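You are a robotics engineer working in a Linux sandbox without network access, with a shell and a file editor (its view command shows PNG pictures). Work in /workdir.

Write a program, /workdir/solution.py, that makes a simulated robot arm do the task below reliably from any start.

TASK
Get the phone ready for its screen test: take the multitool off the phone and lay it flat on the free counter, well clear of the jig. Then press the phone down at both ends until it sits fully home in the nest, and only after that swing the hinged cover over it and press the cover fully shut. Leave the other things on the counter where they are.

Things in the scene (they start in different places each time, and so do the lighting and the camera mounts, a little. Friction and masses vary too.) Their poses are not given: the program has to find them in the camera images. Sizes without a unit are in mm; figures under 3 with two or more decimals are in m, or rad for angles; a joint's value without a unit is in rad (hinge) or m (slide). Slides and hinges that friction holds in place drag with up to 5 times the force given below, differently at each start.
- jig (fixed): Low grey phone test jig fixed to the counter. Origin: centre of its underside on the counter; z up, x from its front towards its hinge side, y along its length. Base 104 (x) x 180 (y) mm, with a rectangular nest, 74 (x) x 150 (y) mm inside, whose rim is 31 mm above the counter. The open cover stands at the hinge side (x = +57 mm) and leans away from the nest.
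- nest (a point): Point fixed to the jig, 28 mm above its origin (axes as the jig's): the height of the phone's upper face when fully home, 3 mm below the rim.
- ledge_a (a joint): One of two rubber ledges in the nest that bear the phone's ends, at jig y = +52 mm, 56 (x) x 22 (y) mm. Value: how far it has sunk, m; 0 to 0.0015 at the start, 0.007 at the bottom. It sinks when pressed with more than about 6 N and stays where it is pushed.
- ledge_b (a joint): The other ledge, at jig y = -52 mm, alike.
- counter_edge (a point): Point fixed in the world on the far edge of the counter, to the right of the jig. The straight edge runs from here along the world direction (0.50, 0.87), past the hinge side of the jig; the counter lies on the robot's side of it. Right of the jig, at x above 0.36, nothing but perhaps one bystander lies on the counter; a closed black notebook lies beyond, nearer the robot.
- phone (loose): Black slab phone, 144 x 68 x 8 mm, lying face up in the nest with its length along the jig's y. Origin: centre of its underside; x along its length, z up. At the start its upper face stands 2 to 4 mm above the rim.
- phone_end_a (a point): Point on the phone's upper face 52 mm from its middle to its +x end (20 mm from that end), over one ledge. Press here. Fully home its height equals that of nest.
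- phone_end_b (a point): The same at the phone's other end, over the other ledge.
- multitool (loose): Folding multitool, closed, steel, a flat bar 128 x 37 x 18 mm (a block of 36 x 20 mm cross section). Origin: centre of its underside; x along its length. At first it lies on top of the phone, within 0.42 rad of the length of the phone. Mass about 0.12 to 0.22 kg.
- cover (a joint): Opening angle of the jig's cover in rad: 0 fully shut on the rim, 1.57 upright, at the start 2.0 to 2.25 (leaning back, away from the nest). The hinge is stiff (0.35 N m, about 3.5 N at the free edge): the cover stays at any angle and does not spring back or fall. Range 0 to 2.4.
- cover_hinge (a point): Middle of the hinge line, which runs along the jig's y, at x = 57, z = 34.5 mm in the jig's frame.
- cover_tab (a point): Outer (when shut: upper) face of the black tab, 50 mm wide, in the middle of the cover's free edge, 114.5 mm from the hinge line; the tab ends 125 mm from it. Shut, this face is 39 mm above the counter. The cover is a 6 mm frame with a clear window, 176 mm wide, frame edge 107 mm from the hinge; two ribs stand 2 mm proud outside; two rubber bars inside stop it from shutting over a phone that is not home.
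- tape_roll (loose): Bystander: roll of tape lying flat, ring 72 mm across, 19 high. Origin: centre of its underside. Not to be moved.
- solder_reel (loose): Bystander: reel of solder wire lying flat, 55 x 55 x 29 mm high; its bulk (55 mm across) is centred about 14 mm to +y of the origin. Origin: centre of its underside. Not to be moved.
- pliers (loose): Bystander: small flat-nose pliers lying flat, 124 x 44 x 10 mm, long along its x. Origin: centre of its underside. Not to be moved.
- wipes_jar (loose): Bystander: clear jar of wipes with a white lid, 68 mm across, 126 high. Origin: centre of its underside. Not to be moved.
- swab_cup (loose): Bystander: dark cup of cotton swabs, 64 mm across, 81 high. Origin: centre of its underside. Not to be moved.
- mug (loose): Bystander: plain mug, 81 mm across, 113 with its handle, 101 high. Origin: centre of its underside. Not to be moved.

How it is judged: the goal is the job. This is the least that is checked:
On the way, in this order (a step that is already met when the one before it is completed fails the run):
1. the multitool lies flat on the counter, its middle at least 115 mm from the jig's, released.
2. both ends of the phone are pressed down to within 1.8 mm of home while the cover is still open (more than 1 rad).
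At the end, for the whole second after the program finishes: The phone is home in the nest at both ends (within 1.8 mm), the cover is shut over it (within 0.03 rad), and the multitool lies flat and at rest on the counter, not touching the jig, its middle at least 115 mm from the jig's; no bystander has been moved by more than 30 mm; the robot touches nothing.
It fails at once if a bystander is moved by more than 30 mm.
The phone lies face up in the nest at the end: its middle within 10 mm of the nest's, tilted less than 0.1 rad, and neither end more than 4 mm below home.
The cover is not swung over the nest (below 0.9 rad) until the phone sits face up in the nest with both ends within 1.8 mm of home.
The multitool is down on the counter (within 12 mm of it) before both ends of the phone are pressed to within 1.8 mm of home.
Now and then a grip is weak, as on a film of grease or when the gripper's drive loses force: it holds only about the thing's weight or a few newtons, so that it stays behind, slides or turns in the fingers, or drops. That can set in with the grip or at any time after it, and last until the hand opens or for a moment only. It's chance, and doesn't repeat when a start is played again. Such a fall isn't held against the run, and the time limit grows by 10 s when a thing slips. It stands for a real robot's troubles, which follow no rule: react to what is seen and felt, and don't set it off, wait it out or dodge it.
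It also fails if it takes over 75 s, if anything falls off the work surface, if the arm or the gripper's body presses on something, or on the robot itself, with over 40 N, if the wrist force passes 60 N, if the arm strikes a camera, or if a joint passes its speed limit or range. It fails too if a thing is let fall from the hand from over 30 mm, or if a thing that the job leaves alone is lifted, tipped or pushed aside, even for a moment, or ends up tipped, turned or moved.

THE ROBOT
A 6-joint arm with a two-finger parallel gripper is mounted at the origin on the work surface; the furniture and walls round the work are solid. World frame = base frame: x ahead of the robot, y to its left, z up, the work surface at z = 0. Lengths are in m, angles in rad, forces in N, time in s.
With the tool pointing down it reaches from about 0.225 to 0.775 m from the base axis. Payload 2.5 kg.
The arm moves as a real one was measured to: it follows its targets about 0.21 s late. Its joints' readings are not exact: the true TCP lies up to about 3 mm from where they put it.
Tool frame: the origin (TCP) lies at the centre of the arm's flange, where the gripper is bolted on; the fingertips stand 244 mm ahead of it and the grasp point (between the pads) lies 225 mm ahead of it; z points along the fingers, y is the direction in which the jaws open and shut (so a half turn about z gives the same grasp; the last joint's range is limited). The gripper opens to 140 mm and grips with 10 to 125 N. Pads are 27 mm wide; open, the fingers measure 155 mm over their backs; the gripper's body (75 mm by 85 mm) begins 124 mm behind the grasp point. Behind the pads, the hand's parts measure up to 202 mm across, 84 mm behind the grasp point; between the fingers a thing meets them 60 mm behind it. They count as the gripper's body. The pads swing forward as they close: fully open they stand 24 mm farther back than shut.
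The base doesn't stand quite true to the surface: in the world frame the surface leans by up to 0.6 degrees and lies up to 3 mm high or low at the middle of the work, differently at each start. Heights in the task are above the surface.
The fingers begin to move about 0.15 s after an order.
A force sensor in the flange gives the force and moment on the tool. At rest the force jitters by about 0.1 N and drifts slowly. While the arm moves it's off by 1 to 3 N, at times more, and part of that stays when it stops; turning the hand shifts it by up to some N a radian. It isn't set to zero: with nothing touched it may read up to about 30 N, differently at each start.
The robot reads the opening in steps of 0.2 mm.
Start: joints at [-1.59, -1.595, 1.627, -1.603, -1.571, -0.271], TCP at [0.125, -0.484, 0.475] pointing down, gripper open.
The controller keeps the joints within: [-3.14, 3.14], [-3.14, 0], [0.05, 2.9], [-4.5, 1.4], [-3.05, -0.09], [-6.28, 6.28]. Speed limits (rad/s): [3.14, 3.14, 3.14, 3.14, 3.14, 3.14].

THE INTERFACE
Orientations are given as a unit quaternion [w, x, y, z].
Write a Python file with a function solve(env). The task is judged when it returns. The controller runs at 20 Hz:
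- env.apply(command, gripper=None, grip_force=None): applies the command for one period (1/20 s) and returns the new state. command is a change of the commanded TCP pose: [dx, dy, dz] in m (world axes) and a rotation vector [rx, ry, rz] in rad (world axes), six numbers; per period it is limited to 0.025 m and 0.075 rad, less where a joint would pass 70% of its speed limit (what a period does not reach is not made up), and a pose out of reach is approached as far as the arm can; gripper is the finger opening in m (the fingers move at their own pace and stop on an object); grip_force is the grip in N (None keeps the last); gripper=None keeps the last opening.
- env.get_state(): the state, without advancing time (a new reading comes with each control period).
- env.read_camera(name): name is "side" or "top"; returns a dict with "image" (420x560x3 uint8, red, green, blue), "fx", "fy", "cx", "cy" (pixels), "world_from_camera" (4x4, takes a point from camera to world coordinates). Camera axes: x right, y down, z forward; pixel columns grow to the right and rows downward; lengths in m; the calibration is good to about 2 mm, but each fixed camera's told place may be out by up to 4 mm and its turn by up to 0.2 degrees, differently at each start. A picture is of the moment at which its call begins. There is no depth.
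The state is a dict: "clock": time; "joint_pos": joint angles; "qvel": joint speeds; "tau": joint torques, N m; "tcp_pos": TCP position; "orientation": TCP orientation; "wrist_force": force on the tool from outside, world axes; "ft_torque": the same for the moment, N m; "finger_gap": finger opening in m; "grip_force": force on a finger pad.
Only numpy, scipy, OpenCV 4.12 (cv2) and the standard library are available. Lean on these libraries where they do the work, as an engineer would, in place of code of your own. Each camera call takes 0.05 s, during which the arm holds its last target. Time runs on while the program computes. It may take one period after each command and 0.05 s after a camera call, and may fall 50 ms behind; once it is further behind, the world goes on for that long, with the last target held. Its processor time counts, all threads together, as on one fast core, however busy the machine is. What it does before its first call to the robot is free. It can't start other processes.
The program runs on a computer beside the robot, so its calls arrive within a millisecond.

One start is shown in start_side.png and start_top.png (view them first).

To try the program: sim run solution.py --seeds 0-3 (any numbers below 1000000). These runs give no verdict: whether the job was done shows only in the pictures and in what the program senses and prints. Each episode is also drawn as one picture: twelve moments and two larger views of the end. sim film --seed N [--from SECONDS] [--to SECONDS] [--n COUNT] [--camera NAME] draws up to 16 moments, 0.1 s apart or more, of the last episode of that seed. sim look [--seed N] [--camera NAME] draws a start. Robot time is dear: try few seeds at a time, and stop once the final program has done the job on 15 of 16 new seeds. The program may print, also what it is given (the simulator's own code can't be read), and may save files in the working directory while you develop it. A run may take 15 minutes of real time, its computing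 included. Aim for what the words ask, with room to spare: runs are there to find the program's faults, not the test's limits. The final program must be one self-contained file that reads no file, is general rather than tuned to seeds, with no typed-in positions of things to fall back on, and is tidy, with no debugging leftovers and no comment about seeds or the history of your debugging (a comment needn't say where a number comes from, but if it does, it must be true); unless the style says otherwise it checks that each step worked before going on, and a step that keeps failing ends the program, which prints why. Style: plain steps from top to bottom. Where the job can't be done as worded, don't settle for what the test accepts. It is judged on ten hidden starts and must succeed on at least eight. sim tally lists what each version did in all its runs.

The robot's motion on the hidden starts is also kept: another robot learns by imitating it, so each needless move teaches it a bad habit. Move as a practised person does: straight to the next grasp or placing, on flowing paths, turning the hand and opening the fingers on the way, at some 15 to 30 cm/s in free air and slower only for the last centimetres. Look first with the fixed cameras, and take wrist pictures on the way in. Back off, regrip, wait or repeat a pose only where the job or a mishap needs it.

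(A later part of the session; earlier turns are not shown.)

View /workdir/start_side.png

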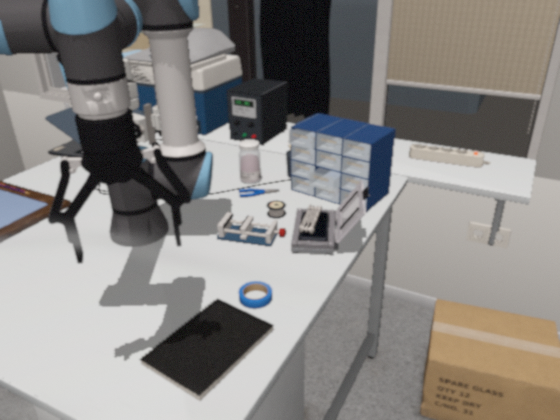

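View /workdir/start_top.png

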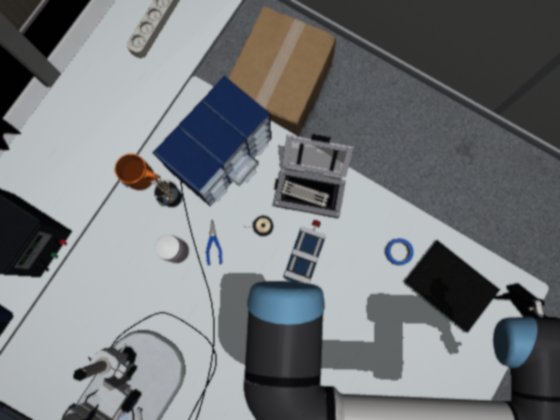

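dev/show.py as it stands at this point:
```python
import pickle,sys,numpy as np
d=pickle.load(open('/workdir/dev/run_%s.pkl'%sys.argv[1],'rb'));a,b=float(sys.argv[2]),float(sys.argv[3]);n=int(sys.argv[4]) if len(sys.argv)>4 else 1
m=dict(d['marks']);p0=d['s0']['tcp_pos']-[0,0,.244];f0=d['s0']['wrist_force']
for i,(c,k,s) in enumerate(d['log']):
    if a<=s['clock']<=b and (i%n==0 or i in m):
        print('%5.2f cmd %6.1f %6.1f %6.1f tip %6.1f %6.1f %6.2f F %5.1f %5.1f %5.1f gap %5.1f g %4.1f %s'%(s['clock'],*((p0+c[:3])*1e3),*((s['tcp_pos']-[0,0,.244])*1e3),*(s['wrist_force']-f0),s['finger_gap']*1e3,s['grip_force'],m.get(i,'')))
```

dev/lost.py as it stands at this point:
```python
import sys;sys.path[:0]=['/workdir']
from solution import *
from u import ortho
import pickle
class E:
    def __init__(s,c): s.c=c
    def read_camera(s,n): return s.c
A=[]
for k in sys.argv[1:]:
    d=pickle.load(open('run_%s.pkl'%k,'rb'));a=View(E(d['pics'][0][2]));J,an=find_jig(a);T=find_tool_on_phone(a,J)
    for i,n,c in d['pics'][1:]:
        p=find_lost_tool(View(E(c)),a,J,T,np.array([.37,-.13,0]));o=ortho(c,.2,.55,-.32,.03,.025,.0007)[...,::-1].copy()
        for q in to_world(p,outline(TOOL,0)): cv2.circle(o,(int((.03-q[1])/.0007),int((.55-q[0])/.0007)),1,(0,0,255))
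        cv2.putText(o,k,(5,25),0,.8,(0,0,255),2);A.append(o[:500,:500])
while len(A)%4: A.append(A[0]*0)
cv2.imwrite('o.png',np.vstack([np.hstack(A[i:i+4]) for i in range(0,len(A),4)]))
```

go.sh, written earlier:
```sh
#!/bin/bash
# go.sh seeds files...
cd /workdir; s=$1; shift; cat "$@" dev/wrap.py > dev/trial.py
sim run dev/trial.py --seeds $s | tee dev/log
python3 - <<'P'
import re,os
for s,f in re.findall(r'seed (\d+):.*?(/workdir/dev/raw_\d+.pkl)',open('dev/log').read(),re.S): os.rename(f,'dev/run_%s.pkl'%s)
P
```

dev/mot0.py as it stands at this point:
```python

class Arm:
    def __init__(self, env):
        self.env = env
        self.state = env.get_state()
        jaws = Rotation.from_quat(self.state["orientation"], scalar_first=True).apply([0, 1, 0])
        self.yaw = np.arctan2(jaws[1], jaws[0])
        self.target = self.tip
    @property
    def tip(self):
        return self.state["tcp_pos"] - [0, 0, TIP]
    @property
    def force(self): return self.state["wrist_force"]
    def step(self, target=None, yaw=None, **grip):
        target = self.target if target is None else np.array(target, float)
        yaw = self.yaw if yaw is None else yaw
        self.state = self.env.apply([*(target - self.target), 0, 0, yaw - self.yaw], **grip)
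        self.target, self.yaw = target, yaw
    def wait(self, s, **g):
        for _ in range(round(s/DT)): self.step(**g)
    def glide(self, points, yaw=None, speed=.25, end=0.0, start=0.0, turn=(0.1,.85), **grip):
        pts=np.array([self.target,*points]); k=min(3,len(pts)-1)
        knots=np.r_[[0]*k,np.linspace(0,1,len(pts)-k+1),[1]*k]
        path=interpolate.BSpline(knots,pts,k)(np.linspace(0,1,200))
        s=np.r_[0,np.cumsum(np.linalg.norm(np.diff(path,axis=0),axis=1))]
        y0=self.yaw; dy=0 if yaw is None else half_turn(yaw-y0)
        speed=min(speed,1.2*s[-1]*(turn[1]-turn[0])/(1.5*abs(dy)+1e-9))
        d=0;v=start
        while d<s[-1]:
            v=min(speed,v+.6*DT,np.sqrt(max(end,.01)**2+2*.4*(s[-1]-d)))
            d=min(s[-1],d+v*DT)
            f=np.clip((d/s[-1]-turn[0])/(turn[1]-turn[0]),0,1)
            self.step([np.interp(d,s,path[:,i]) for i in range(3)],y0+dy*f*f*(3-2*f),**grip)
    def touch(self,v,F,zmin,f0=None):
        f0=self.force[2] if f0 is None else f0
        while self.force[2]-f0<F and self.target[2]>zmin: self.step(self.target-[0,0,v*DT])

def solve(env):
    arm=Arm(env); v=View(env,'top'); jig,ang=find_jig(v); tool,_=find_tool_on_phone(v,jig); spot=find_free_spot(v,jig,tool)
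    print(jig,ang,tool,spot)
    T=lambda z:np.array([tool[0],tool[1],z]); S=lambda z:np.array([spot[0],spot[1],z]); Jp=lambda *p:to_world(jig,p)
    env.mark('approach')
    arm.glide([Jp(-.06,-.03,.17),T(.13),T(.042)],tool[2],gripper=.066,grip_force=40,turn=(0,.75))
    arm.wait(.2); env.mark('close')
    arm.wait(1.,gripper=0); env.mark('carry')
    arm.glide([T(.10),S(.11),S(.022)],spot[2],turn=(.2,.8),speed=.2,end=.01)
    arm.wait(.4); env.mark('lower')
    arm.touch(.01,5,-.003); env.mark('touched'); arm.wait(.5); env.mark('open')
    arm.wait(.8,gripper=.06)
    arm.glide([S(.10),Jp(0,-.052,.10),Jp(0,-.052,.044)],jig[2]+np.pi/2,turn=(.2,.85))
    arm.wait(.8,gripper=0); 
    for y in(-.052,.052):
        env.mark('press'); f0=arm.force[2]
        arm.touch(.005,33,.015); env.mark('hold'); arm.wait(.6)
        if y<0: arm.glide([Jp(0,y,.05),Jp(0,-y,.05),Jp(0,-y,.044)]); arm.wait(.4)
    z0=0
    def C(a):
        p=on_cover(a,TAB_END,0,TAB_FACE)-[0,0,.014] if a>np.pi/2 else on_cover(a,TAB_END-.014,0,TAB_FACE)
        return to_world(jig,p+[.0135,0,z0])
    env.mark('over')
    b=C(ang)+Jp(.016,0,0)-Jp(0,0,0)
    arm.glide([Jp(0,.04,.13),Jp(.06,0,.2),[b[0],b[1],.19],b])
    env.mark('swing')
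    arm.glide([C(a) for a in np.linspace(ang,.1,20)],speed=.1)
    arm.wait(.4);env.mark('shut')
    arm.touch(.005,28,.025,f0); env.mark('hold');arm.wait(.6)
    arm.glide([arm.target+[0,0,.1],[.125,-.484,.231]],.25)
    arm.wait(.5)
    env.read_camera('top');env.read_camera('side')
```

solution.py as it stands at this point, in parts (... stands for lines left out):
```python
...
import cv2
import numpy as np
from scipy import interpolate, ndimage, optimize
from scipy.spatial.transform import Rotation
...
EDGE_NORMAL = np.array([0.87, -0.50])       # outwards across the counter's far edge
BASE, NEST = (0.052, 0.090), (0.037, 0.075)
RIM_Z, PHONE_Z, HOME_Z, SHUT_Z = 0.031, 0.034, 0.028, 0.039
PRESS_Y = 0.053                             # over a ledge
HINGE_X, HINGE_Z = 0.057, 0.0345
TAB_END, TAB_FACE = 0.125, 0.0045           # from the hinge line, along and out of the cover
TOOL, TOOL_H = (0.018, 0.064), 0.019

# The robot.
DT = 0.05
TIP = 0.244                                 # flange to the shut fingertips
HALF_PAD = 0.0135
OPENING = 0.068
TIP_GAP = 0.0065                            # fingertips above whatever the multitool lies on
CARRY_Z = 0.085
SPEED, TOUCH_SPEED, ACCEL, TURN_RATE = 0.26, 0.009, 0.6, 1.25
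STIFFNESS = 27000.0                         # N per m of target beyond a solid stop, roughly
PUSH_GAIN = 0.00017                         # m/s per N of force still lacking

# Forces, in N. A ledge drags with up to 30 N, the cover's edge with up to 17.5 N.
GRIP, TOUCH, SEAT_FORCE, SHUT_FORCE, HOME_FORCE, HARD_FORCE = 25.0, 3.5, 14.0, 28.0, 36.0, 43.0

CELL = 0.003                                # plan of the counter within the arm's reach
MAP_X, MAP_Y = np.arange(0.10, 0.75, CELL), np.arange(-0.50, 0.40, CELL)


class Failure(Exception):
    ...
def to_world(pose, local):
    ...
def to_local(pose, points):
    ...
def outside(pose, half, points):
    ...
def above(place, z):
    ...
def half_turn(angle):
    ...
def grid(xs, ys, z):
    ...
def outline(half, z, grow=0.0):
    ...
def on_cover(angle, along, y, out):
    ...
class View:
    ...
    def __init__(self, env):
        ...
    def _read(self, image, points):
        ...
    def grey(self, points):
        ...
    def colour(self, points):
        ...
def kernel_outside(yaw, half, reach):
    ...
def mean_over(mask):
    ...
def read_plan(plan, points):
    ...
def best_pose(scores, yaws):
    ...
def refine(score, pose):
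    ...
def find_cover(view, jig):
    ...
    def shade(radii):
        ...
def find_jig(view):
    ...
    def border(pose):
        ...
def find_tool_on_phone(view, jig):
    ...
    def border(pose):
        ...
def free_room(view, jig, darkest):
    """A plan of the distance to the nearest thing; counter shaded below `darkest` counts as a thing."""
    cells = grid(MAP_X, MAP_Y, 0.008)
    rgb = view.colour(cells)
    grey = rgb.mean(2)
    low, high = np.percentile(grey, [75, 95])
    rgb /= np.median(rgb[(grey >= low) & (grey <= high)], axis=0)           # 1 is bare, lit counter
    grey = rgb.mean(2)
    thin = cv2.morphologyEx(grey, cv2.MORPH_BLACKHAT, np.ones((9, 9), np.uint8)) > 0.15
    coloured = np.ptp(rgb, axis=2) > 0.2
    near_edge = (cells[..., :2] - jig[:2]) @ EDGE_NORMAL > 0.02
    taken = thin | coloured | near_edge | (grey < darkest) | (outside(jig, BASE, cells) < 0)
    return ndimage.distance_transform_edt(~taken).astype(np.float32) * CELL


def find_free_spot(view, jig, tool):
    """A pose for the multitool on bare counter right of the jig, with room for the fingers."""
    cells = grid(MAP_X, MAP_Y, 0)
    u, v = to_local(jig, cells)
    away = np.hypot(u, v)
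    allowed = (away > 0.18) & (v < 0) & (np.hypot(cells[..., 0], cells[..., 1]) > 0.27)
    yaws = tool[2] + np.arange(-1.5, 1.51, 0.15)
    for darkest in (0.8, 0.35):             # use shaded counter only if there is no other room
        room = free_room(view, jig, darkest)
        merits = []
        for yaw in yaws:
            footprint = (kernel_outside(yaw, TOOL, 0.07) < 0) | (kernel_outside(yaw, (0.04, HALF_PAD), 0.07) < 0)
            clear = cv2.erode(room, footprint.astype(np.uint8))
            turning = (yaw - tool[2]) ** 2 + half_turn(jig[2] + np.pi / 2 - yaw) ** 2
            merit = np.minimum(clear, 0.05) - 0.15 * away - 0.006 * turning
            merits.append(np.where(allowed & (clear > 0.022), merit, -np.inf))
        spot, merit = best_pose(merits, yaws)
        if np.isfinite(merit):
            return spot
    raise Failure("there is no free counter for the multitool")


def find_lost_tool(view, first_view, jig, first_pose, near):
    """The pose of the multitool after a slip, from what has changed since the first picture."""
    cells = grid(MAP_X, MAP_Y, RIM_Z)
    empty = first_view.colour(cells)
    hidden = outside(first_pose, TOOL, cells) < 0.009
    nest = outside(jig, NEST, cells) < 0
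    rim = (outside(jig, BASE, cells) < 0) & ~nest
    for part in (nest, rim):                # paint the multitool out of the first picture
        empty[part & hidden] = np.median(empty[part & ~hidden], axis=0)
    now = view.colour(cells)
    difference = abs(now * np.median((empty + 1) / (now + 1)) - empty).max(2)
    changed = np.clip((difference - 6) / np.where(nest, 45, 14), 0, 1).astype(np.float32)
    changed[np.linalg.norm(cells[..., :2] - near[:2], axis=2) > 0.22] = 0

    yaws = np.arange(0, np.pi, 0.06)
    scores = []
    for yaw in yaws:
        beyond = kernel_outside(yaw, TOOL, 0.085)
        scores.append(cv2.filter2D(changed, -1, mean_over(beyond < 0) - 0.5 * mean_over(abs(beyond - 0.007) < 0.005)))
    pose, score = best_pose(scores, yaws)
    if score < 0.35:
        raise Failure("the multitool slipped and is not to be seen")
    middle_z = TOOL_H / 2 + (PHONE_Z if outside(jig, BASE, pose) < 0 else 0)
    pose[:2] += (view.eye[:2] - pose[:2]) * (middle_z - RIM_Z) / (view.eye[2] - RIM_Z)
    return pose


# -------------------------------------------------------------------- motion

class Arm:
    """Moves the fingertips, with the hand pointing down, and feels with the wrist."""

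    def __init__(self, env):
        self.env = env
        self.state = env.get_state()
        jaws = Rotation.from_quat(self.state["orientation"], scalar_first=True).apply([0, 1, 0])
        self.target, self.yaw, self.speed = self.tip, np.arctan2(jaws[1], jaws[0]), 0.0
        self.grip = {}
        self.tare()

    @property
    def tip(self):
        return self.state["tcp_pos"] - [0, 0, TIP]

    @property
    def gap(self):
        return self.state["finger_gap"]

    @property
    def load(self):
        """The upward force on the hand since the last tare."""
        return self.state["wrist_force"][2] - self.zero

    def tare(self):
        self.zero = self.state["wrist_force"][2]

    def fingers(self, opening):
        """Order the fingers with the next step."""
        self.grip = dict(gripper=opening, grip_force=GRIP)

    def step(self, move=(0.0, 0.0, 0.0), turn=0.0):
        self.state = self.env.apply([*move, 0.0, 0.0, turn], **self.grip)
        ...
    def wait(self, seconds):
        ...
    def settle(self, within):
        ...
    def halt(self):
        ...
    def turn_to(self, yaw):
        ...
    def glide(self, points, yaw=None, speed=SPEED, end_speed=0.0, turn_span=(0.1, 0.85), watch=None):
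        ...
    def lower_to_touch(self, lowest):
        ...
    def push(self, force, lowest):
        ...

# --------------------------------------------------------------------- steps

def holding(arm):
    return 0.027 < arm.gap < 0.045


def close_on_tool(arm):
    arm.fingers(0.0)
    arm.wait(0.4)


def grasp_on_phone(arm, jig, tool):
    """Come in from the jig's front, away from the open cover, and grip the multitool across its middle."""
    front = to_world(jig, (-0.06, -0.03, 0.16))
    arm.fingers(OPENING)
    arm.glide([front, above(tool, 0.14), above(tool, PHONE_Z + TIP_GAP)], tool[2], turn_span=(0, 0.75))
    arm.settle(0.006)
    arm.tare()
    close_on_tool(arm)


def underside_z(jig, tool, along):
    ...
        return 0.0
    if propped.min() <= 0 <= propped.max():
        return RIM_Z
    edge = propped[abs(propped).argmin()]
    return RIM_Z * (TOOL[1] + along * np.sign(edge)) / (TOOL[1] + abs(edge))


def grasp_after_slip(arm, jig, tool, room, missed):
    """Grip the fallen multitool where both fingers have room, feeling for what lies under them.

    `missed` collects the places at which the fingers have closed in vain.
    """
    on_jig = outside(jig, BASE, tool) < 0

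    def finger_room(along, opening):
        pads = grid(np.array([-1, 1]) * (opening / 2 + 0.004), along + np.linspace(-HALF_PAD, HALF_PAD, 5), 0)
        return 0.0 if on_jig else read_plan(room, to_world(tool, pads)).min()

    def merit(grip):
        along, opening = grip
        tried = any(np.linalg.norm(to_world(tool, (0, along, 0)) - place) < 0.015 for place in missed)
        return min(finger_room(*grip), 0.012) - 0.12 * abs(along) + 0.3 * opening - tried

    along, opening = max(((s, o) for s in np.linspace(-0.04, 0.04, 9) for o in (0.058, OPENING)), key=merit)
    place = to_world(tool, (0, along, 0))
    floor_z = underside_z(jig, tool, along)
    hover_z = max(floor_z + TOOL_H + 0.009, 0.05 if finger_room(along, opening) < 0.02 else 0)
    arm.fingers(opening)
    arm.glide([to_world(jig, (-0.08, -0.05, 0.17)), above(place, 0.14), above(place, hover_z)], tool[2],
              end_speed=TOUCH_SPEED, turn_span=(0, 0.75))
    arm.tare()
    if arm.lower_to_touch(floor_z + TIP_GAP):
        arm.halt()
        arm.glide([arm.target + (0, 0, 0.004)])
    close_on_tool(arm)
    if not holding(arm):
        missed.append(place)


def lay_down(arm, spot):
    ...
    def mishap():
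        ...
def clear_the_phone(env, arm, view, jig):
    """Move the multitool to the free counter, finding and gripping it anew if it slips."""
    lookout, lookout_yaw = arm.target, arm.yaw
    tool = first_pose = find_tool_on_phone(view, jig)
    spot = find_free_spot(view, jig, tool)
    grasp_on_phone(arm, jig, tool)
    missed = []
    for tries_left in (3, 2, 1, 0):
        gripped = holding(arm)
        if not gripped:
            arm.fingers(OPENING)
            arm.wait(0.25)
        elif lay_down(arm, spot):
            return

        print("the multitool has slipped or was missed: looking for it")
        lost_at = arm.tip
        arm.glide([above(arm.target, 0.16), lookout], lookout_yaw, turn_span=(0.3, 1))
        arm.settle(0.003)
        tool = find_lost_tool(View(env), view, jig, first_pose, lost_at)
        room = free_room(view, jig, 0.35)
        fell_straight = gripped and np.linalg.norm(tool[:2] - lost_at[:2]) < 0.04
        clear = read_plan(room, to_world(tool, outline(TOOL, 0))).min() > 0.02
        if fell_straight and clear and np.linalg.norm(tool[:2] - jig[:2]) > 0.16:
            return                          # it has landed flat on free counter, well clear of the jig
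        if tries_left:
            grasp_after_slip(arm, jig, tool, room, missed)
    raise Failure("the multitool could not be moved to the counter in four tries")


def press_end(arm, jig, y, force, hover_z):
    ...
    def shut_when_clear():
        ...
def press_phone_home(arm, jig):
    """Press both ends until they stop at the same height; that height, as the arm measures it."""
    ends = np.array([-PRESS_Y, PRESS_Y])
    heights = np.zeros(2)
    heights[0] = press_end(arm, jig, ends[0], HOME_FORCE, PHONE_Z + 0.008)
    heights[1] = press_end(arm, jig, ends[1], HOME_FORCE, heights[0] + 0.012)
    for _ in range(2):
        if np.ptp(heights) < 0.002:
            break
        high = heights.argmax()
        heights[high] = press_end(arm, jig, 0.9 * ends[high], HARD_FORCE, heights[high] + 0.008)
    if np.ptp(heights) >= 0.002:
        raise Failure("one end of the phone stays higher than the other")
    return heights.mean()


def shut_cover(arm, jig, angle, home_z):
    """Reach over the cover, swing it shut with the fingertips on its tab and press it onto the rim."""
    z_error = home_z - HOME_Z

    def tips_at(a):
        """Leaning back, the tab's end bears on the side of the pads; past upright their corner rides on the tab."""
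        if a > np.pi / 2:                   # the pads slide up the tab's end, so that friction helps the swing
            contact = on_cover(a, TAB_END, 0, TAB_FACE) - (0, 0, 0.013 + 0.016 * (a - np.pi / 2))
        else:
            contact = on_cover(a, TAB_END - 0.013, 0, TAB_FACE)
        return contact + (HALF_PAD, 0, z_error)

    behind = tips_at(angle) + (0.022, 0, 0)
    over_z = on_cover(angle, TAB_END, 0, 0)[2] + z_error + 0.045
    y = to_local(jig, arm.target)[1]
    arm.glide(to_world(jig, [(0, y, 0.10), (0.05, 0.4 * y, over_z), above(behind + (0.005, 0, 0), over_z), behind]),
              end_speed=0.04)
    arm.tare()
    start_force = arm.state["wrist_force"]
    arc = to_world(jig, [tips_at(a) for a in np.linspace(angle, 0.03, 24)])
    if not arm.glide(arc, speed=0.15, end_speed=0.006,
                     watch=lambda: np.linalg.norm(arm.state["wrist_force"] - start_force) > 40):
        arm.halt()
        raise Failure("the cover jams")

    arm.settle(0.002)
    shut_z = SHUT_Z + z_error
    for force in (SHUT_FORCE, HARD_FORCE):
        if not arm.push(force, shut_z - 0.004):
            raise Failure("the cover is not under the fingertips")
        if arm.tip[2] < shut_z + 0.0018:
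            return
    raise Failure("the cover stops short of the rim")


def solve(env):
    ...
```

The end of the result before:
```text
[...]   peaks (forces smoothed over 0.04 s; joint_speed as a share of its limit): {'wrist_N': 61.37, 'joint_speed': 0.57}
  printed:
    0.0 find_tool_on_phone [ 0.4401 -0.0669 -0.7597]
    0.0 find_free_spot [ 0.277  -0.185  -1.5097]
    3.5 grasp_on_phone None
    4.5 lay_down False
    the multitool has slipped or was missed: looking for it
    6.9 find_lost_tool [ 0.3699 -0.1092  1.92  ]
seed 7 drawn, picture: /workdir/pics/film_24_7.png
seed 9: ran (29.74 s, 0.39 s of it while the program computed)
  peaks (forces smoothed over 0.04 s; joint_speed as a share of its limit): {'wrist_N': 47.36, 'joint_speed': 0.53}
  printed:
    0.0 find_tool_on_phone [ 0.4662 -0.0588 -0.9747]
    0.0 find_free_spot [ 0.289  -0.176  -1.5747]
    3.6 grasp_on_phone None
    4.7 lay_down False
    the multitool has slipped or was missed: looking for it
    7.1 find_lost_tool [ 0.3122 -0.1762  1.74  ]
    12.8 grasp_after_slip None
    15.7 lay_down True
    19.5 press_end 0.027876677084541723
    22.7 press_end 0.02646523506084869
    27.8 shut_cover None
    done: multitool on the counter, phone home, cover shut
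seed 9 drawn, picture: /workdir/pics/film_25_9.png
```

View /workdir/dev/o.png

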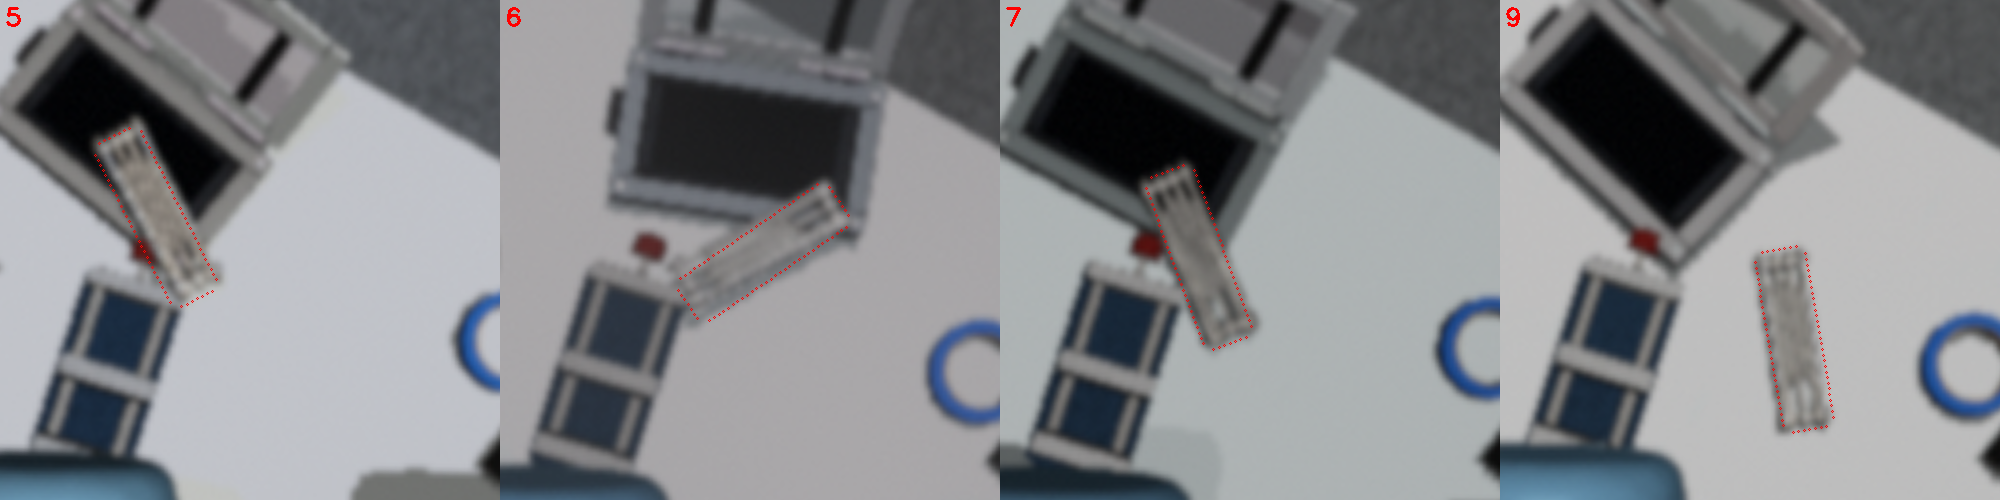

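```bash
cd /workdir; python3 dev/show.py 7 11.3 13; echo; python3 dev/show.py 5 12.3 18.5 3; echo;  python3 dev/show.py 6 12.8 17.2 3; echo; python3 dev/show.py 9 17.5 23 3; sim tally
```

```text
11.34 cmd  369.9 -109.2   42.3 tip  369.9 -109.2  44.18 F  -3.7   0.7   0.7 gap  67.9 g  0.0 
11.39 cmd  369.9 -109.2   41.9 tip  369.9 -109.2  43.71 F  -3.6   1.0   0.2 gap  67.9 g  0.0 
11.44 cmd  369.9 -109.2   41.4 tip  369.9 -109.2  43.23 F  -4.0   0.5   0.3 gap  67.9 g  0.0 
11.49 cmd  369.9 -109.2   41.0 tip  369.9 -109.2  42.81 F  -3.6   0.9   0.5 gap  67.9 g  0.0 
11.54 cmd  369.9 -109.2   40.5 tip  369.9 -109.2  42.37 F  -3.9   0.6   0.1 gap  67.9 g  0.0 
11.59 cmd  369.9 -109.2   40.1 tip  369.9 -109.2  41.92 F  -4.0   0.3   0.3 gap  67.9 g  0.0 
11.64 cmd  369.9 -109.2   39.6 tip  369.9 -109.2  41.47 F  -3.7   0.8   0.9 gap  67.9 g  0.0 
11.69 cmd  369.9 -109.2   39.2 tip  369.9 -109.2  41.03 F  -4.2   0.8   0.5 gap  67.9 g  0.0 
11.74 cmd  369.9 -109.2   38.7 tip  369.9 -109.1  40.57 F  -4.3   0.5   0.4 gap  67.9 g  0.0 
11.79 cmd  369.9 -109.2   38.3 tip  369.9 -109.1  40.10 F  -3.7   0.7   0.1 gap  67.9 g  0.0 
11.84 cmd  369.9 -109.2   37.8 tip  369.9 -109.2  39.68 F  -4.1   0.7   0.3 gap  67.9 g  0.0 
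11.89 cmd  369.9 -109.2   37.4 tip  369.9 -109.2  39.22 F  -4.5   1.3   0.1 gap  67.9 g  0.0 
11.94 cmd  369.9 -109.2   36.9 tip  369.9 -109.1  38.76 F  -4.2   0.8   0.2 gap  67.9 g  0.0 
11.99 cmd  369.9 -109.2   36.5 tip  369.9 -109.2  38.33 F  -3.8   1.2   0.2 gap  67.9 g  0.0 
12.04 cmd  369.9 -109.2   36.0 tip  369.9 -109.2  37.88 F  -4.0   1.2  -0.1 gap  67.9 g  0.0 
12.09 cmd  369.9 -109.2   35.6 tip  369.9 -109.1  37.41 F  -4.0   0.8   0.6 gap  67.9 g  0.0 
12.14 cmd  369.9 -109.2   35.2 tip  369.9 -109.2  36.95 F  -4.2   1.1   0.2 gap  67.9 g  0.0 
12.19 cmd  369.9 -109.2   35.2 tip  369.9 -109.2  36.54 F  -3.8   0.6   0.7 gap  67.9 g  0.0 
12.24 cmd  369.9 -109.2   35.2 tip  369.9 -109.2  36.11 F  -3.8   1.0   0.3 gap  67.9 g  0.0 
12.29 cmd  369.9 -109.2   35.2 tip  369.9 -109.1  35.85 F  -3.8   0.8   0.2 gap  67.9 g  0.0 
12.34 cmd  369.9 -109.2   35.2 tip  369.9 -109.2  35.57 F  -4.0   1.1   0.3 gap  67.9 g  0.0 
12.39 cmd  369.9 -109.2   35.2 tip  369.9 -109.1  35.43 F  -4.2   1.1   0.6 gap  67.9 g  0.0 
12.44 cmd  369.9 -109.2   35.2 tip  369.9 -109.0  35.33 F -21.4  28.3  46.7 gap  58.6 g 23.1 
12.49 cmd  369.9 -109.2   35.2 tip  369.7 -108.2  35.42 F -26.6  32.2  58.6 gap  53.8 g 28.8 

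12.43 cmd  397.9  -79.1   37.4 tip  397.9  -79.1  39.23 F  -1.4  -5.0   0.4 gap  67.9 g  0.0 
12.57 cmd  397.9  -79.1   37.0 tip  397.9  -79.1  37.93 F  -2.1  -5.0   0.3 gap  67.9 g  0.0 
12.72 cmd  397.9  -79.1   37.0 tip  397.8  -79.1  37.27 F  -1.6  -5.3   0.8 gap  67.9 g  0.0 
12.88 cmd  397.9  -79.1   37.0 tip  397.9  -79.1  37.09 F  -0.7  -6.2   7.6 gap  34.3 g 27.4 
13.03 cmd  397.8  -79.1   38.0 tip  397.9  -79.2  37.20 F  -1.7  -4.8   3.4 gap  34.3 g 26.9 lay_down
13.18 cmd  395.1  -81.3   49.2 tip  397.7  -79.2  38.39 F  -1.5  -5.2  -2.2 gap  34.3 g 26.5 
13.32 cmd  381.1  -92.5   64.2 tip  394.9  -81.6  46.56 F  -0.4  -4.2  -2.6 gap  34.3 g 26.5 
13.47 cmd  369.0 -102.2   70.0 tip  385.1  -89.7  58.75 F  -1.1  -4.7  -0.4 gap  34.3 g 26.5 
13.62 cmd  361.0 -108.5   72.4 tip  373.6  -98.8  66.81 F  -1.2  -5.3  -1.7 gap  34.3 g 26.5 
13.78 cmd  354.4 -113.8   73.7 tip  364.5 -105.9  70.85 F  -0.5  -5.6  -1.2 gap  34.3 g 26.5 
13.93 cmd  348.3 -118.6   74.4 tip  357.1 -111.8  72.83 F  -0.1  -5.5  -0.9 gap  34.3 g 26.5 
14.07 cmd  342.6 -123.1   74.7 tip  350.6 -116.8  73.89 F  -0.0  -6.1  -1.7 gap  34.3 g 26.5 
14.22 cmd  337.1 -127.5   74.6 tip  344.8 -121.5  74.38 F   1.0  -5.5  -1.2 gap  34.3 g 26.5 
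14.38 cmd  331.7 -131.8   74.1 tip  339.2 -126.0  74.44 F   2.1  -6.5  -1.8 gap  34.3 g 26.5 
14.53 cmd  326.3 -136.2   73.3 tip  333.7 -130.3  74.09 F   2.2  -6.1  -0.9 gap  34.3 g 26.5 
14.68 cmd  320.7 -140.6   72.0 tip  328.2 -134.6  73.37 F   3.0  -6.4  -1.1 gap  34.3 g 26.5 
14.82 cmd  314.8 -145.3   70.1 tip  322.7 -139.1  72.25 F   3.4  -5.9  -1.1 gap  34.3 g 26.5 
14.97 cmd  308.5 -150.3   67.4 tip  316.8 -143.7  70.57 F   4.4  -5.5  -0.8 gap  34.3 g 26.5 
15.12 cmd  301.2 -156.2   63.1 tip  310.6 -148.7  68.11 F   4.3  -5.1  -1.3 gap  34.3 g 26.5 
15.28 cmd  291.0 -164.3   53.6 tip  303.5 -154.4  64.08 F   4.4  -5.1  -1.5 gap  34.3 g 26.5 
15.43 cmd  281.4 -171.9   33.5 tip  294.3 -162.0  55.36 F   5.3  -3.8  -0.5 gap  34.3 g 26.5 
15.57 cmd  280.0 -173.0   21.3 tip  285.6 -169.0  39.72 F   4.1  -3.7  -1.7 gap  34.3 g 26.5 
15.72 cmd  280.0 -173.0   19.1 tip  281.6 -171.9  26.87 F   4.6  -3.8  -1.9 gap  34.3 g 26.5 
15.88 cmd  280.0 -173.0   17.7 tip  280.4 -172.8  21.14 F   4.7  -3.7  -1.0 gap  34.3 g 26.5 
16.02 cmd  280.0 -173.0   16.4 tip  280.1 -172.9  18.53 F   4.4  -4.1  -1.1 gap  34.3 g 26.5 
16.18 cmd  280.0 -173.0   15.0 tip  280.0 -173.0  16.89 F   4.4  -4.1  -1.4 gap  34.3 g 26.5 
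16.32 cmd  280.0 -173.0   13.7 tip  280.0 -173.0  15.47 F   4.8  -4.1  -1.2 gap  34.3 g 26.5 
16.48 cmd  280.0 -173.0   12.3 tip  280.0 -173.0  14.10 F   5.0  -4.3  -1.1 gap  34.3 g 26.5 
16.62 cmd  280.0 -173.0   11.0 tip  280.0 -173.0  12.75 F   4.9  -3.5  -0.8 gap  34.3 g 26.5 
16.77 cmd  280.0 -173.0    9.6 tip  280.0 -173.0  11.39 F   4.3  -4.0  -0.8 gap  34.3 g 26.5 
16.93 cmd  280.0 -173.0    8.3 tip  280.0 -173.0  10.04 F   4.6  -3.8  -0.5 gap  34.3 g 26.5 
17.07 cmd  280.0 -173.0    6.9 tip  280.0 -173.0   8.68 F   4.5  -3.9  -1.0 gap  34.3 g 26.5 
17.23 cmd  280.0 -173.0    5.6 tip  280.0 -173.0   7.33 F   4.5  -3.6  -1.0 gap  34.3 g 26.5 
17.38 cmd  280.0 -173.0    4.2 tip  279.9 -173.0   5.97 F   4.5  -3.6  -1.0 gap  34.3 g 26.5 
17.52 cmd  280.0 -173.0    2.9 tip  280.0 -173.0   4.63 F   4.5  -3.9  -1.1 gap  34.3 g 26.5 
17.68 cmd  280.0 -173.0    1.5 tip  280.0 -173.0   3.26 F   4.3  -3.8  -1.7 gap  34.3 g 26.5 
17.82 cmd  280.0 -173.0    0.2 tip  280.0 -173.0   1.97 F   4.4  -3.6   0.7 gap  34.3 g 26.6 
17.98 cmd  280.0 -173.0   -1.2 tip  280.0 -173.1   0.77 F   4.5  -4.4   3.5 gap  34.3 g 25.7 
18.12 cmd  280.1 -173.2    0.2 tip  280.1 -173.2   0.04 F   0.7  -1.3  21.4 gap  34.3 g 26.0 
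18.27 cmd  280.1 -173.2    0.2 tip  280.1 -173.1  -0.02 F   4.3  -3.5   0.1 gap  44.2 g  0.0 
18.32 cmd  280.1 -173.2    1.5 tip  280.0 -173.1  -0.04 F   4.5  -3.8   0.1 gap  56.2 g  0.0 press_end
18.43 cmd  280.3 -173.0    7.3 tip  280.1 -173.1   0.60 F   4.7  -3.9   0.0 gap  58.1 g  0.0 

12.86 cmd  356.0 -129.7   16.7 tip  356.0 -129.7  18.52 F  -1.7   0.4   0.2 gap  67.9 g  0.0 
13.01 cmd  356.0 -129.7   16.1 tip  356.0 -129.7  17.20 F  -2.1   0.5   0.2 gap  67.9 g  0.0 
13.16 cmd  356.0 -129.7   16.1 tip  356.0 -129.7  16.46 F  -1.9   0.2   0.0 gap  67.9 g  0.0 
13.31 cmd  356.0 -129.7   16.1 tip  356.0 -129.7  16.23 F  -1.7   0.0   0.3 gap  45.6 g  0.0 
13.46 cmd  356.0 -129.7   16.1 tip  356.0 -129.7  16.27 F  -2.6   0.8   3.3 gap  35.0 g 27.7 
13.51 cmd  356.0 -129.7   17.3 tip  356.0 -129.8  16.31 F  -2.3   0.6   3.6 gap  35.0 g 27.7 lay_down
13.61 cmd  355.6 -129.9   23.4 tip  356.0 -129.7  16.65 F  -1.7   0.4  -1.9 gap  35.0 g 27.2 
13.76 cmd  350.9 -132.7   42.9 tip  355.5 -130.0  22.28 F  -1.8   0.5  -2.3 gap  35.0 g 27.2 
13.91 cmd  334.2 -142.4   64.3 tip  351.4 -132.7  37.55 F  -1.4   0.7  -2.4 gap  35.0 g 27.2 
14.06 cmd  310.3 -156.2   72.1 tip  338.4 -140.7  56.31 F  -1.2   1.0  -1.4 gap  35.0 g 27.2 
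14.21 cmd  286.6 -170.0   63.0 tip  317.8 -152.8  66.95 F  -2.3   1.0   0.2 gap  35.0 g 27.2 
14.36 cmd  273.4 -177.6   40.1 tip  295.7 -165.6  63.06 F  -3.9  -1.0  -0.1 gap  35.0 g 27.3 
14.51 cmd  271.1 -179.0   23.8 tip  280.3 -174.3  46.51 F  -4.7   0.0  -1.4 gap  35.0 g 27.3 
14.66 cmd  271.0 -179.0   19.5 tip  273.8 -177.8  30.58 F  -4.4  -1.0  -1.9 gap  35.0 g 27.2 
14.81 cmd  271.0 -179.0   18.2 tip  271.7 -178.7  22.51 F  -3.9  -0.3  -1.5 gap  35.0 g 27.2 
14.96 cmd  271.0 -179.0   16.8 tip  271.2 -178.9  19.26 F  -4.5   0.1  -1.3 gap  35.0 g 27.2 
15.11 cmd  271.0 -179.0   15.5 tip  271.0 -178.9  17.38 F  -4.3   0.3  -1.3 gap  35.0 g 27.2 
15.26 cmd  271.0 -179.0   14.1 tip  271.0 -178.9  15.89 F  -3.8  -0.1  -1.3 gap  35.0 g 27.2 
15.41 cmd  271.0 -179.0   12.8 tip  271.0 -178.9  14.54 F  -3.7   0.2  -1.0 gap  35.0 g 27.2 
15.56 cmd  271.0 -179.0   11.4 tip  271.0 -179.0  13.19 F  -4.3  -0.1  -1.0 gap  35.0 g 27.2 
15.71 cmd  271.0 -179.0   10.1 tip  271.0 -179.0  11.83 F  -4.1   0.3  -1.1 gap  35.0 g 27.2 
15.86 cmd  271.0 -179.0    8.7 tip  271.0 -179.0  10.48 F  -3.8   0.0  -1.6 gap  35.0 g 27.2 
16.01 cmd  271.0 -179.0    7.4 tip  271.0 -179.0   9.13 F  -4.0  -0.4  -1.3 gap  35.0 g 27.2 
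16.16 cmd  271.0 -179.0    6.0 tip  271.0 -179.0   7.76 F  -4.7   0.1  -1.1 gap  35.0 g 27.2 
16.31 cmd  271.0 -179.0    4.7 tip  271.0 -178.9   6.42 F  -4.6  -0.2  -1.2 gap  35.0 g 27.2 
16.46 cmd  271.0 -179.0    3.3 tip  271.0 -179.0   5.06 F  -4.1  -0.3  -1.1 gap  35.0 g 27.2 
16.61 cmd  271.0 -179.0    2.0 tip  271.0 -179.0   3.70 F  -4.1  -0.4  -1.7 gap  35.0 g 27.2 
16.76 cmd  271.0 -179.0    0.6 tip  271.0 -179.0   2.38 F  -5.5   1.5   8.7 gap  35.0 g 32.9 
16.91 cmd  271.0 -179.0    2.3 tip  271.1 -179.0   2.33 F -14.2  13.1  37.2 gap  35.0 g 45.7 
17.06 cmd  271.1 -179.0    3.6 tip  271.1 -179.0   2.11 F  -3.9  -0.3   0.3 gap  56.4 g  0.0 press_end

17.64 cmd  427.2 -101.1   37.0 tip  427.2 -101.2  38.99 F  -6.6  -0.1   0.7 gap   0.0 g  0.0 
17.79 cmd  427.2 -101.1   35.7 tip  427.2 -101.2  37.57 F  -6.8  -0.1   0.7 gap   0.0 g  0.0 
17.94 cmd  427.2 -101.1   34.3 tip  427.2 -101.2  36.22 F  -6.8  -0.2   0.6 gap   0.0 g  0.0 
18.09 cmd  427.2 -101.1   33.0 tip  427.2 -101.2  34.87 F  -6.8  -0.1   0.3 gap   0.0 g  0.0 
18.24 cmd  427.2 -101.1   31.6 tip  427.2 -101.2  33.73 F -11.3   2.4  12.8 gap   0.0 g  6.2 
18.39 cmd  427.2 -101.1   31.8 tip  427.2 -101.2  32.88 F -11.5   2.2  12.8 gap   0.0 g  6.4 
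18.54 cmd  427.2 -101.1   30.9 tip  427.2 -101.2  32.42 F -11.7   2.3  13.1 gap  -0.0 g  6.5 
18.69 cmd  427.2 -101.1   30.1 tip  427.2 -101.2  31.66 F -11.9   2.0  13.2 gap  -0.0 g  6.6 
18.84 cmd  427.2 -101.1   29.2 tip  427.2 -101.2  30.86 F -12.1   2.3  13.9 gap  -0.0 g  6.7 
18.99 cmd  427.2 -101.1   28.3 tip  427.2 -101.2  29.96 F -12.9   1.7  13.7 gap  -0.0 g  6.8 
19.14 cmd  427.2 -101.1   27.5 tip  427.2 -101.2  29.12 F -13.0   0.6  14.0 gap  -0.0 g  6.9 
19.29 cmd  427.2 -101.1   26.6 tip  427.2 -101.2  28.27 F -13.7   1.5  17.8 gap  -0.0 g  9.0 
19.44 cmd  427.2 -101.1   26.0 tip  427.2 -101.2  27.95 F -20.3   5.6  34.9 gap  -0.0 g 17.6 
19.54 cmd  427.3 -101.1   26.9 tip  427.2 -101.1  27.84 F -23.6   7.2  44.0 gap  -0.0 g 22.2 press_end
19.59 cmd  427.7 -100.7   29.2 tip  427.2 -101.1  27.84 F -23.8   7.1  43.5 gap  -0.0 g 21.8 
19.74 cmd  435.4  -92.6   38.9 tip  428.0 -100.4  29.39 F  -6.8  -0.8  -0.1 gap  -0.0 g  0.0 
19.89 cmd  453.6  -73.6   45.7 tip  434.3  -94.0  36.05 F  -7.3  -1.1  -0.5 gap  -0.0 g  0.0 
20.04 cmd  477.2  -49.0   47.7 tip  449.2  -78.9  42.88 F  -6.7  -0.4  -0.2 gap  -0.0 g  0.0 
20.19 cmd  493.3  -32.1   45.5 tip  469.4  -58.2  46.38 F  -6.2  -0.2  -0.4 gap  -0.0 g  0.0 
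20.34 cmd  500.3  -24.8   40.9 tip  486.4  -40.1  45.72 F  -6.5   0.4  -0.8 gap  -0.0 g  0.0 
20.49 cmd  500.5  -24.6   39.0 tip  496.1  -29.6  42.48 F  -6.2  -0.1  -0.4 gap  -0.0 g  0.0 
20.64 cmd  500.5  -24.6   37.6 tip  499.3  -25.9  39.96 F  -6.1  -0.1  -0.0 gap  -0.0 g  0.0 
20.79 cmd  500.5  -24.6   36.3 tip  500.2  -24.9  38.24 F  -6.7  -0.3  -0.2 gap  -0.0 g  0.0 
20.94 cmd  500.5  -24.6   34.9 tip  500.5  -24.7  36.81 F  -6.5  -0.6   0.3 gap  -0.0 g  0.0 
21.09 cmd  500.5  -24.6   33.6 tip  500.5  -24.7  35.45 F  -6.7   0.1  -0.2 gap  -0.0 g  0.0 
21.24 cmd  500.5  -24.6   32.2 tip  500.6  -24.6  34.27 F  -7.5   1.3   3.9 gap   0.0 g  2.1 
21.39 cmd  500.5  -24.6   32.2 tip  500.6  -24.4  33.50 F  -9.1   2.9  10.0 gap   0.0 g  4.8 
21.54 cmd  500.5  -24.6   31.2 tip  500.6  -24.4  32.90 F  -9.1   3.0   9.5 gap   0.0 g  4.9 
21.69 cmd  500.5  -24.6   30.2 tip  500.6  -24.4  32.07 F  -9.2   3.1   9.6 gap   0.0 g  4.9 
21.84 cmd  500.5  -24.6   29.3 tip  500.6  -24.5  31.09 F  -8.9   3.0   9.9 gap   0.0 g  4.9 
21.99 cmd  500.5  -24.6   28.3 tip  500.6  -24.4  30.13 F  -9.1   3.0   9.7 gap   0.0 g  4.9 
22.14 cmd  500.5  -24.6   27.3 tip  500.6  -24.4  29.16 F  -9.0   3.2   9.8 gap   0.0 g  4.9 
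22.29 cmd  500.5  -24.6   26.3 tip  500.6  -24.4  28.13 F  -9.3   2.5   9.7 gap   0.0 g  4.9 
22.44 cmd  500.5  -24.6   25.3 tip  500.6  -24.5  27.15 F  -8.9   3.0   9.9 gap   0.0 g  4.9 
22.59 cmd  500.5  -24.6   24.4 tip  500.6  -24.4  26.59 F -14.9   4.7  25.4 gap   0.0 g 12.6 
22.74 cmd  500.5  -24.6   25.8 tip  500.5  -24.3  26.38 F -21.9   6.5  41.3 gap   0.0 g 20.5 shut_cover
22.89 cmd  500.6  -24.9   37.0 tip  500.5  -24.4  26.92 F  -6.5  -0.4  -0.7 gap   0.0 g  0.0 
version 1, dev/cap.py: 2 runs, on seeds 0-1; peak wrist force 0 N, highest fall 0 mm, largest shift of a thing to be left alone 0 mm
version 2, dev/cap.py: 12 runs, on seeds 0-11; peak wrist force 0 N, highest fall 0 mm, largest shift of a thing to be left alone 0 mm
version 3, dev/trial.py: 1 runs, on seeds 0; peak wrist force 56 N, highest fall 0 mm, largest shift of a thing to be left alone 0 mm
version 4, dev/trial.py: 2 runs, on seeds 1-2; peak wrist force 49 N, highest fall 0 mm, largest shift of a thing to be left alone 0 mm
version 5, dev/trial.py: 1 runs, on seeds 3; peak wrist force 46 N, highest fall 13 mm, largest shift of a thing to be left alone 0 mm
version 6, dev/trial.py: 2 runs, on seeds 5-6; peak wrist force 61 N, highest fall 18 mm, largest shift of a thing to be left alone 0 mm
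version 7, dev/trial.py: 1 runs, on seeds 8; peak wrist force 47 N, highest fall 20 mm, largest shift of a thing to be left alone 0 mm
version 8, dev/trial.py: 2 runs, on seeds 5-6; peak wrist force 46 N, highest fall 18 mm, largest shift of a thing to be left alone 0 mm
version 9, dev/trial.py: 1 runs, on seeds 7; peak wrist force 61 N, highest fall 14 mm, largest shift of a thing to be left alone 0 mm
version 10, dev/trial.py: 1 runs, on seeds 9; peak wrist force 47 N, highest fall 15 mm, largest shift of a thing to be left alone 0 mm
The program as it stands hasn't run.
```

```bash
cd /workdir; python3 - <<'E'
s=open('solution.py').read()
def rep(a,b):
    global s
    assert s.count(a)==1,a
    s=s.replace(a,b)
def between(a,b,new):
    global s
    i=s.index(a);j=s.index(b,i);s=s[:i]+new+s[j:]
rep('''"""A plan of the distance to the nearest thing; counter shaded below `darkest` counts as a thing."""''',
    '''"""A plan of the distance to the nearest thing but the jig; shade below `darkest` counts as a thing."""''')
rep("taken = thin | coloured | near_edge | (grey < darkest) | (outside(jig, BASE, cells) < 0)",
    "taken = coloured | ((thin | near_edge | (grey < darkest)) & (outside(jig, BASE, cells) > 0.012))")
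rep("""        room = free_room(view, jig, darkest)
""","""        room = np.minimum(free_room(view, jig, darkest), outside(jig, BASE, cells), dtype=np.float32)
""")
rep("""    changed[np.linalg.norm(cells[..., :2] - near[:2], axis=2) > 0.22] = 0
""","")
rep("""    pose, score = best_pose(scores, yaws)
    if score < 0.35""","""    pose, score = best_pose(np.array(scores) * (np.linalg.norm(cells[..., :2] - near[:2], axis=2) < 0.12), yaws)
    if score < 0.35""")
rep("    def fingers(self, opening):","    def fingers(self, opening, force=GRIP):")
rep("grip_force=GRIP)","grip_force=force)")
rep("GRIP, TOUCH, SEAT_FORCE, SHUT_FORCE, HOME_FORCE, HARD_FORCE = 25.0, 3.5, 14.0, 28.0, 36.0, 43.0",
    "GRIP, LIGHT_GRIP = 25.0, 10.0\nTOUCH, SEAT_FORCE, SHUT_FORCE, HOME_FORCE, HARD_FORCE = 3.5, 14.0, 28.0, 36.0, 43.0")
between("def close_on_tool","def grasp_on_phone",'''def close_gently(arm):
    """Close the fingers slowly and lightly, and tighten them only if they have met nothing fixed."""
    start_force = arm.force
    for opening in np.arange(arm.gap, 0.018, -0.003):
        arm.fingers(opening, LIGHT_GRIP)
        arm.step()
        if np.linalg.norm(arm.force - start_force) > SEAT_FORCE:
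            return False
    arm.fingers(0.0)
    arm.wait(0.3)
    return holding(arm)


''')
rep("""    arm.tare()
    close_on_tool(arm)
""","""    arm.tare()
    arm.fingers(0.0)
    arm.wait(0.4)
    return holding(arm)
""")
rep('''    @property
    def load(self):''','''    @property
    def force(self):
        return self.state["wrist_force"]

    @property
    def load(self):''')
rep('return self.state["wrist_force"][2] - self.zero','return self.force[2] - self.zero')
rep('self.zero = self.state["wrist_force"][2]','self.zero = self.force[2]')
s=s.replace('arm.state["wrist_force"]','arm.force')
between("    on_jig = outside(jig, BASE, tool) < 0\n\n    def finger_room","    def merit",'''    def finger_room(along, opening):
        sweep = np.outer([-1, 1], np.linspace(TOOL[0] + 0.003, opening / 2 + 0.008, 5)).ravel()
        pads = to_world(tool, grid(sweep, along + np.linspace(-HALF_PAD, HALF_PAD, 5), 0))
        over_jig = underside_z(jig, tool, along) >= RIM_Z - 0.002
        return min(read_plan(room, pads).min(), np.inf if over_jig else max(outside(jig, BASE, pads).min(), 0))

''')
rep("return min(finger_room(*grip), 0.012) - 0.12 * abs(along) + 0.3 * opening - tried",
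    "return min(finger_room(*grip), 0.012) - 0.1 * abs(along) + 0.3 * opening - tried")
rep("""    close_on_tool(arm)
    if not holding(arm):
        missed.append(place)
""","""    gripped = close_gently(arm)
    if not gripped:
        missed.append(place)
    return gripped
""")
rep("    lookout, lookout_yaw = arm.target, arm.yaw\n","    lookout = arm.target                    # from here the arm hides and shades the same as in the first picture\n")
rep("    grasp_on_phone(arm, jig, tool)\n    missed","    gripped = grasp_on_phone(arm, jig, tool)\n    missed")
rep("        gripped = holding(arm)\n        if not gripped:\n            arm.fingers(OPENING)","        if not gripped:\n            arm.fingers(OPENING)")
rep("lookout], lookout_yaw, turn_span=(0.3, 1))","lookout])")
rep("            grasp_after_slip(","            gripped = grasp_after_slip(")
rep("""lost_at[:2]) < 0.04
        clear = read_plan(room, to_world(tool, outline(TOOL, 0))).min() > 0.02
""","""lost_at[:2]) < 0.055
        sides = to_world(tool, outline(TOOL, 0))
        clear = read_plan(room, sides).min() > 0.015 and outside(jig, BASE, sides).min() > 0.025
""")
s=s.replace("np.ptp(heights) < 0.002","np.ptp(heights) < LEVEL").replace("np.ptp(heights) >= 0.002","np.ptp(heights) >= LEVEL")
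rep("CARRY_Z = 0.085\n","CARRY_Z = 0.085\nLEVEL = 0.0025                              # allows for the counter's lean and the arm's error\n")
open('solution.py','w').write(s)
E
python3 dev/show.py 9 4.4 4.8
for p in "7 13" "10 12" "11 14"; do set -- $p; echo "DROP=$2" > dev/d.py; dev/go.sh $1 solution.py dev/d.py | grep -v -e raw_ -e find_jig -e '1 run'; done; cd dev; python3 lost.py 7 10 11
```

View /workdir/dev/o.png

```text
 4.42 cmd  373.1 -120.4   74.9 tip  405.8  -99.6  72.98 F  -2.9  -1.0  -1.7 gap  34.1 g 25.6 
 4.47 cmd  364.9 -125.8   74.3 tip  397.9 -104.9  73.88 F  -2.9  -1.3   0.1 gap  42.0 g  0.0 
 4.52 cmd  356.9 -131.1   73.3 tip  389.9 -110.3  74.41 F  -3.6  -1.9   0.1 gap  43.0 g  0.0 
 4.57 cmd  348.8 -136.5   72.0 tip  381.8 -115.6  74.53 F  -3.9  -2.1   0.3 gap  43.0 g  0.0 
 4.62 cmd  340.8 -141.7   70.2 tip  373.7 -121.0  74.24 F  -3.7  -2.2  -0.1 gap  43.0 g  0.0 
 4.67 cmd  332.9 -147.0   67.9 tip  365.7 -126.3  73.69 F  -4.0  -2.2  -0.4 gap  33.1 g  0.0 
 4.72 cmd  325.2 -152.1   65.1 tip  357.6 -131.6  72.63 F  -2.7  -2.6  -0.0 gap  20.6 g  0.0 
 4.77 cmd  324.5 -153.1   75.5 tip  349.7 -136.9  71.24 F  -4.0  -3.4  -0.1 gap   8.2 g  0.0 
seed 7: ran (31.1 s, 0.4 s of it while the program computed)
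  peaks (forces smoothed over 0.04 s; joint_speed as a share of its limit): {'wrist_N': 45.13, 'joint_speed': 0.46}
  printed:
    0.0 find_tool_on_phone [ 0.4401 -0.0669 -0.7597]
    0.0 find_free_spot [ 0.28   -0.179  -1.6597]
    3.5 grasp_on_phone True
    4.5 lay_down False
    the multitool has slipped or was missed: looking for it
    6.7 find_lost_tool [ 0.373  -0.1092  1.92  ]
    13.2 grasp_after_slip True
    17.4 lay_down True
    20.9 press_end 0.028655566269028765
    23.9 press_end 0.029096558463687416
    29.1 shut_cover None
    done: multitool on the counter, phone home, cover shut
seed 7 drawn, picture: /workdir/pics/film_26_7.png
seed 10: ran (30.32 s, 0.38 s of it while the program computed)
  peaks (forces smoothed over 0.04 s; joint_speed as a share of its limit): {'wrist_N': 46.0, 'joint_speed': 0.5}
  printed:
    0.0 find_tool_on_phone [ 0.4711 -0.1126 -0.9216]
    0.0 find_free_spot [ 0.298  -0.215  -2.2716]
    3.5 grasp_on_phone True
    4.4 lay_down False
    the multitool has slipped or was missed: looking for it
    6.7 find_lost_tool [ 0.4219 -0.1356  2.04  ]
    13.1 grasp_after_slip True
    16.9 lay_down True
    20.3 press_end 0.02873362665725021
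    23.4 press_end 0.028114203548778194
    28.4 shut_cover None
    done: multitool on the counter, phone home, cover shut
seed 10 drawn, picture: /workdir/pics/film_27_10.png
seed 11: ran (31.4 s, 0.4 s of it while the program computed)
  peaks (forces smoothed over 0.04 s; joint_speed as a share of its limit): {'wrist_N': 45.95, 'joint_speed': 0.57}
  printed:
    0.0 find_tool_on_phone [ 0.4367 -0.0972 -0.8666]
    0.0 find_free_spot [ 0.232  -0.2    -1.7666]
    3.4 grasp_on_phone True
    3.9 lay_down False
    the multitool has slipped or was missed: looking for it
    6.3 find_lost_tool [ 0.4364 -0.0908  2.28  ]
    12.9 grasp_after_slip True
    17.1 lay_down True
    21.1 press_end 0.025545877847321763
    24.1 press_end 0.0255702745111811
    29.4 shut_cover None
    done: multitool on the counter, phone home, cover shut
seed 11 drawn, picture: /workdir/pics/film_28_11.png
```

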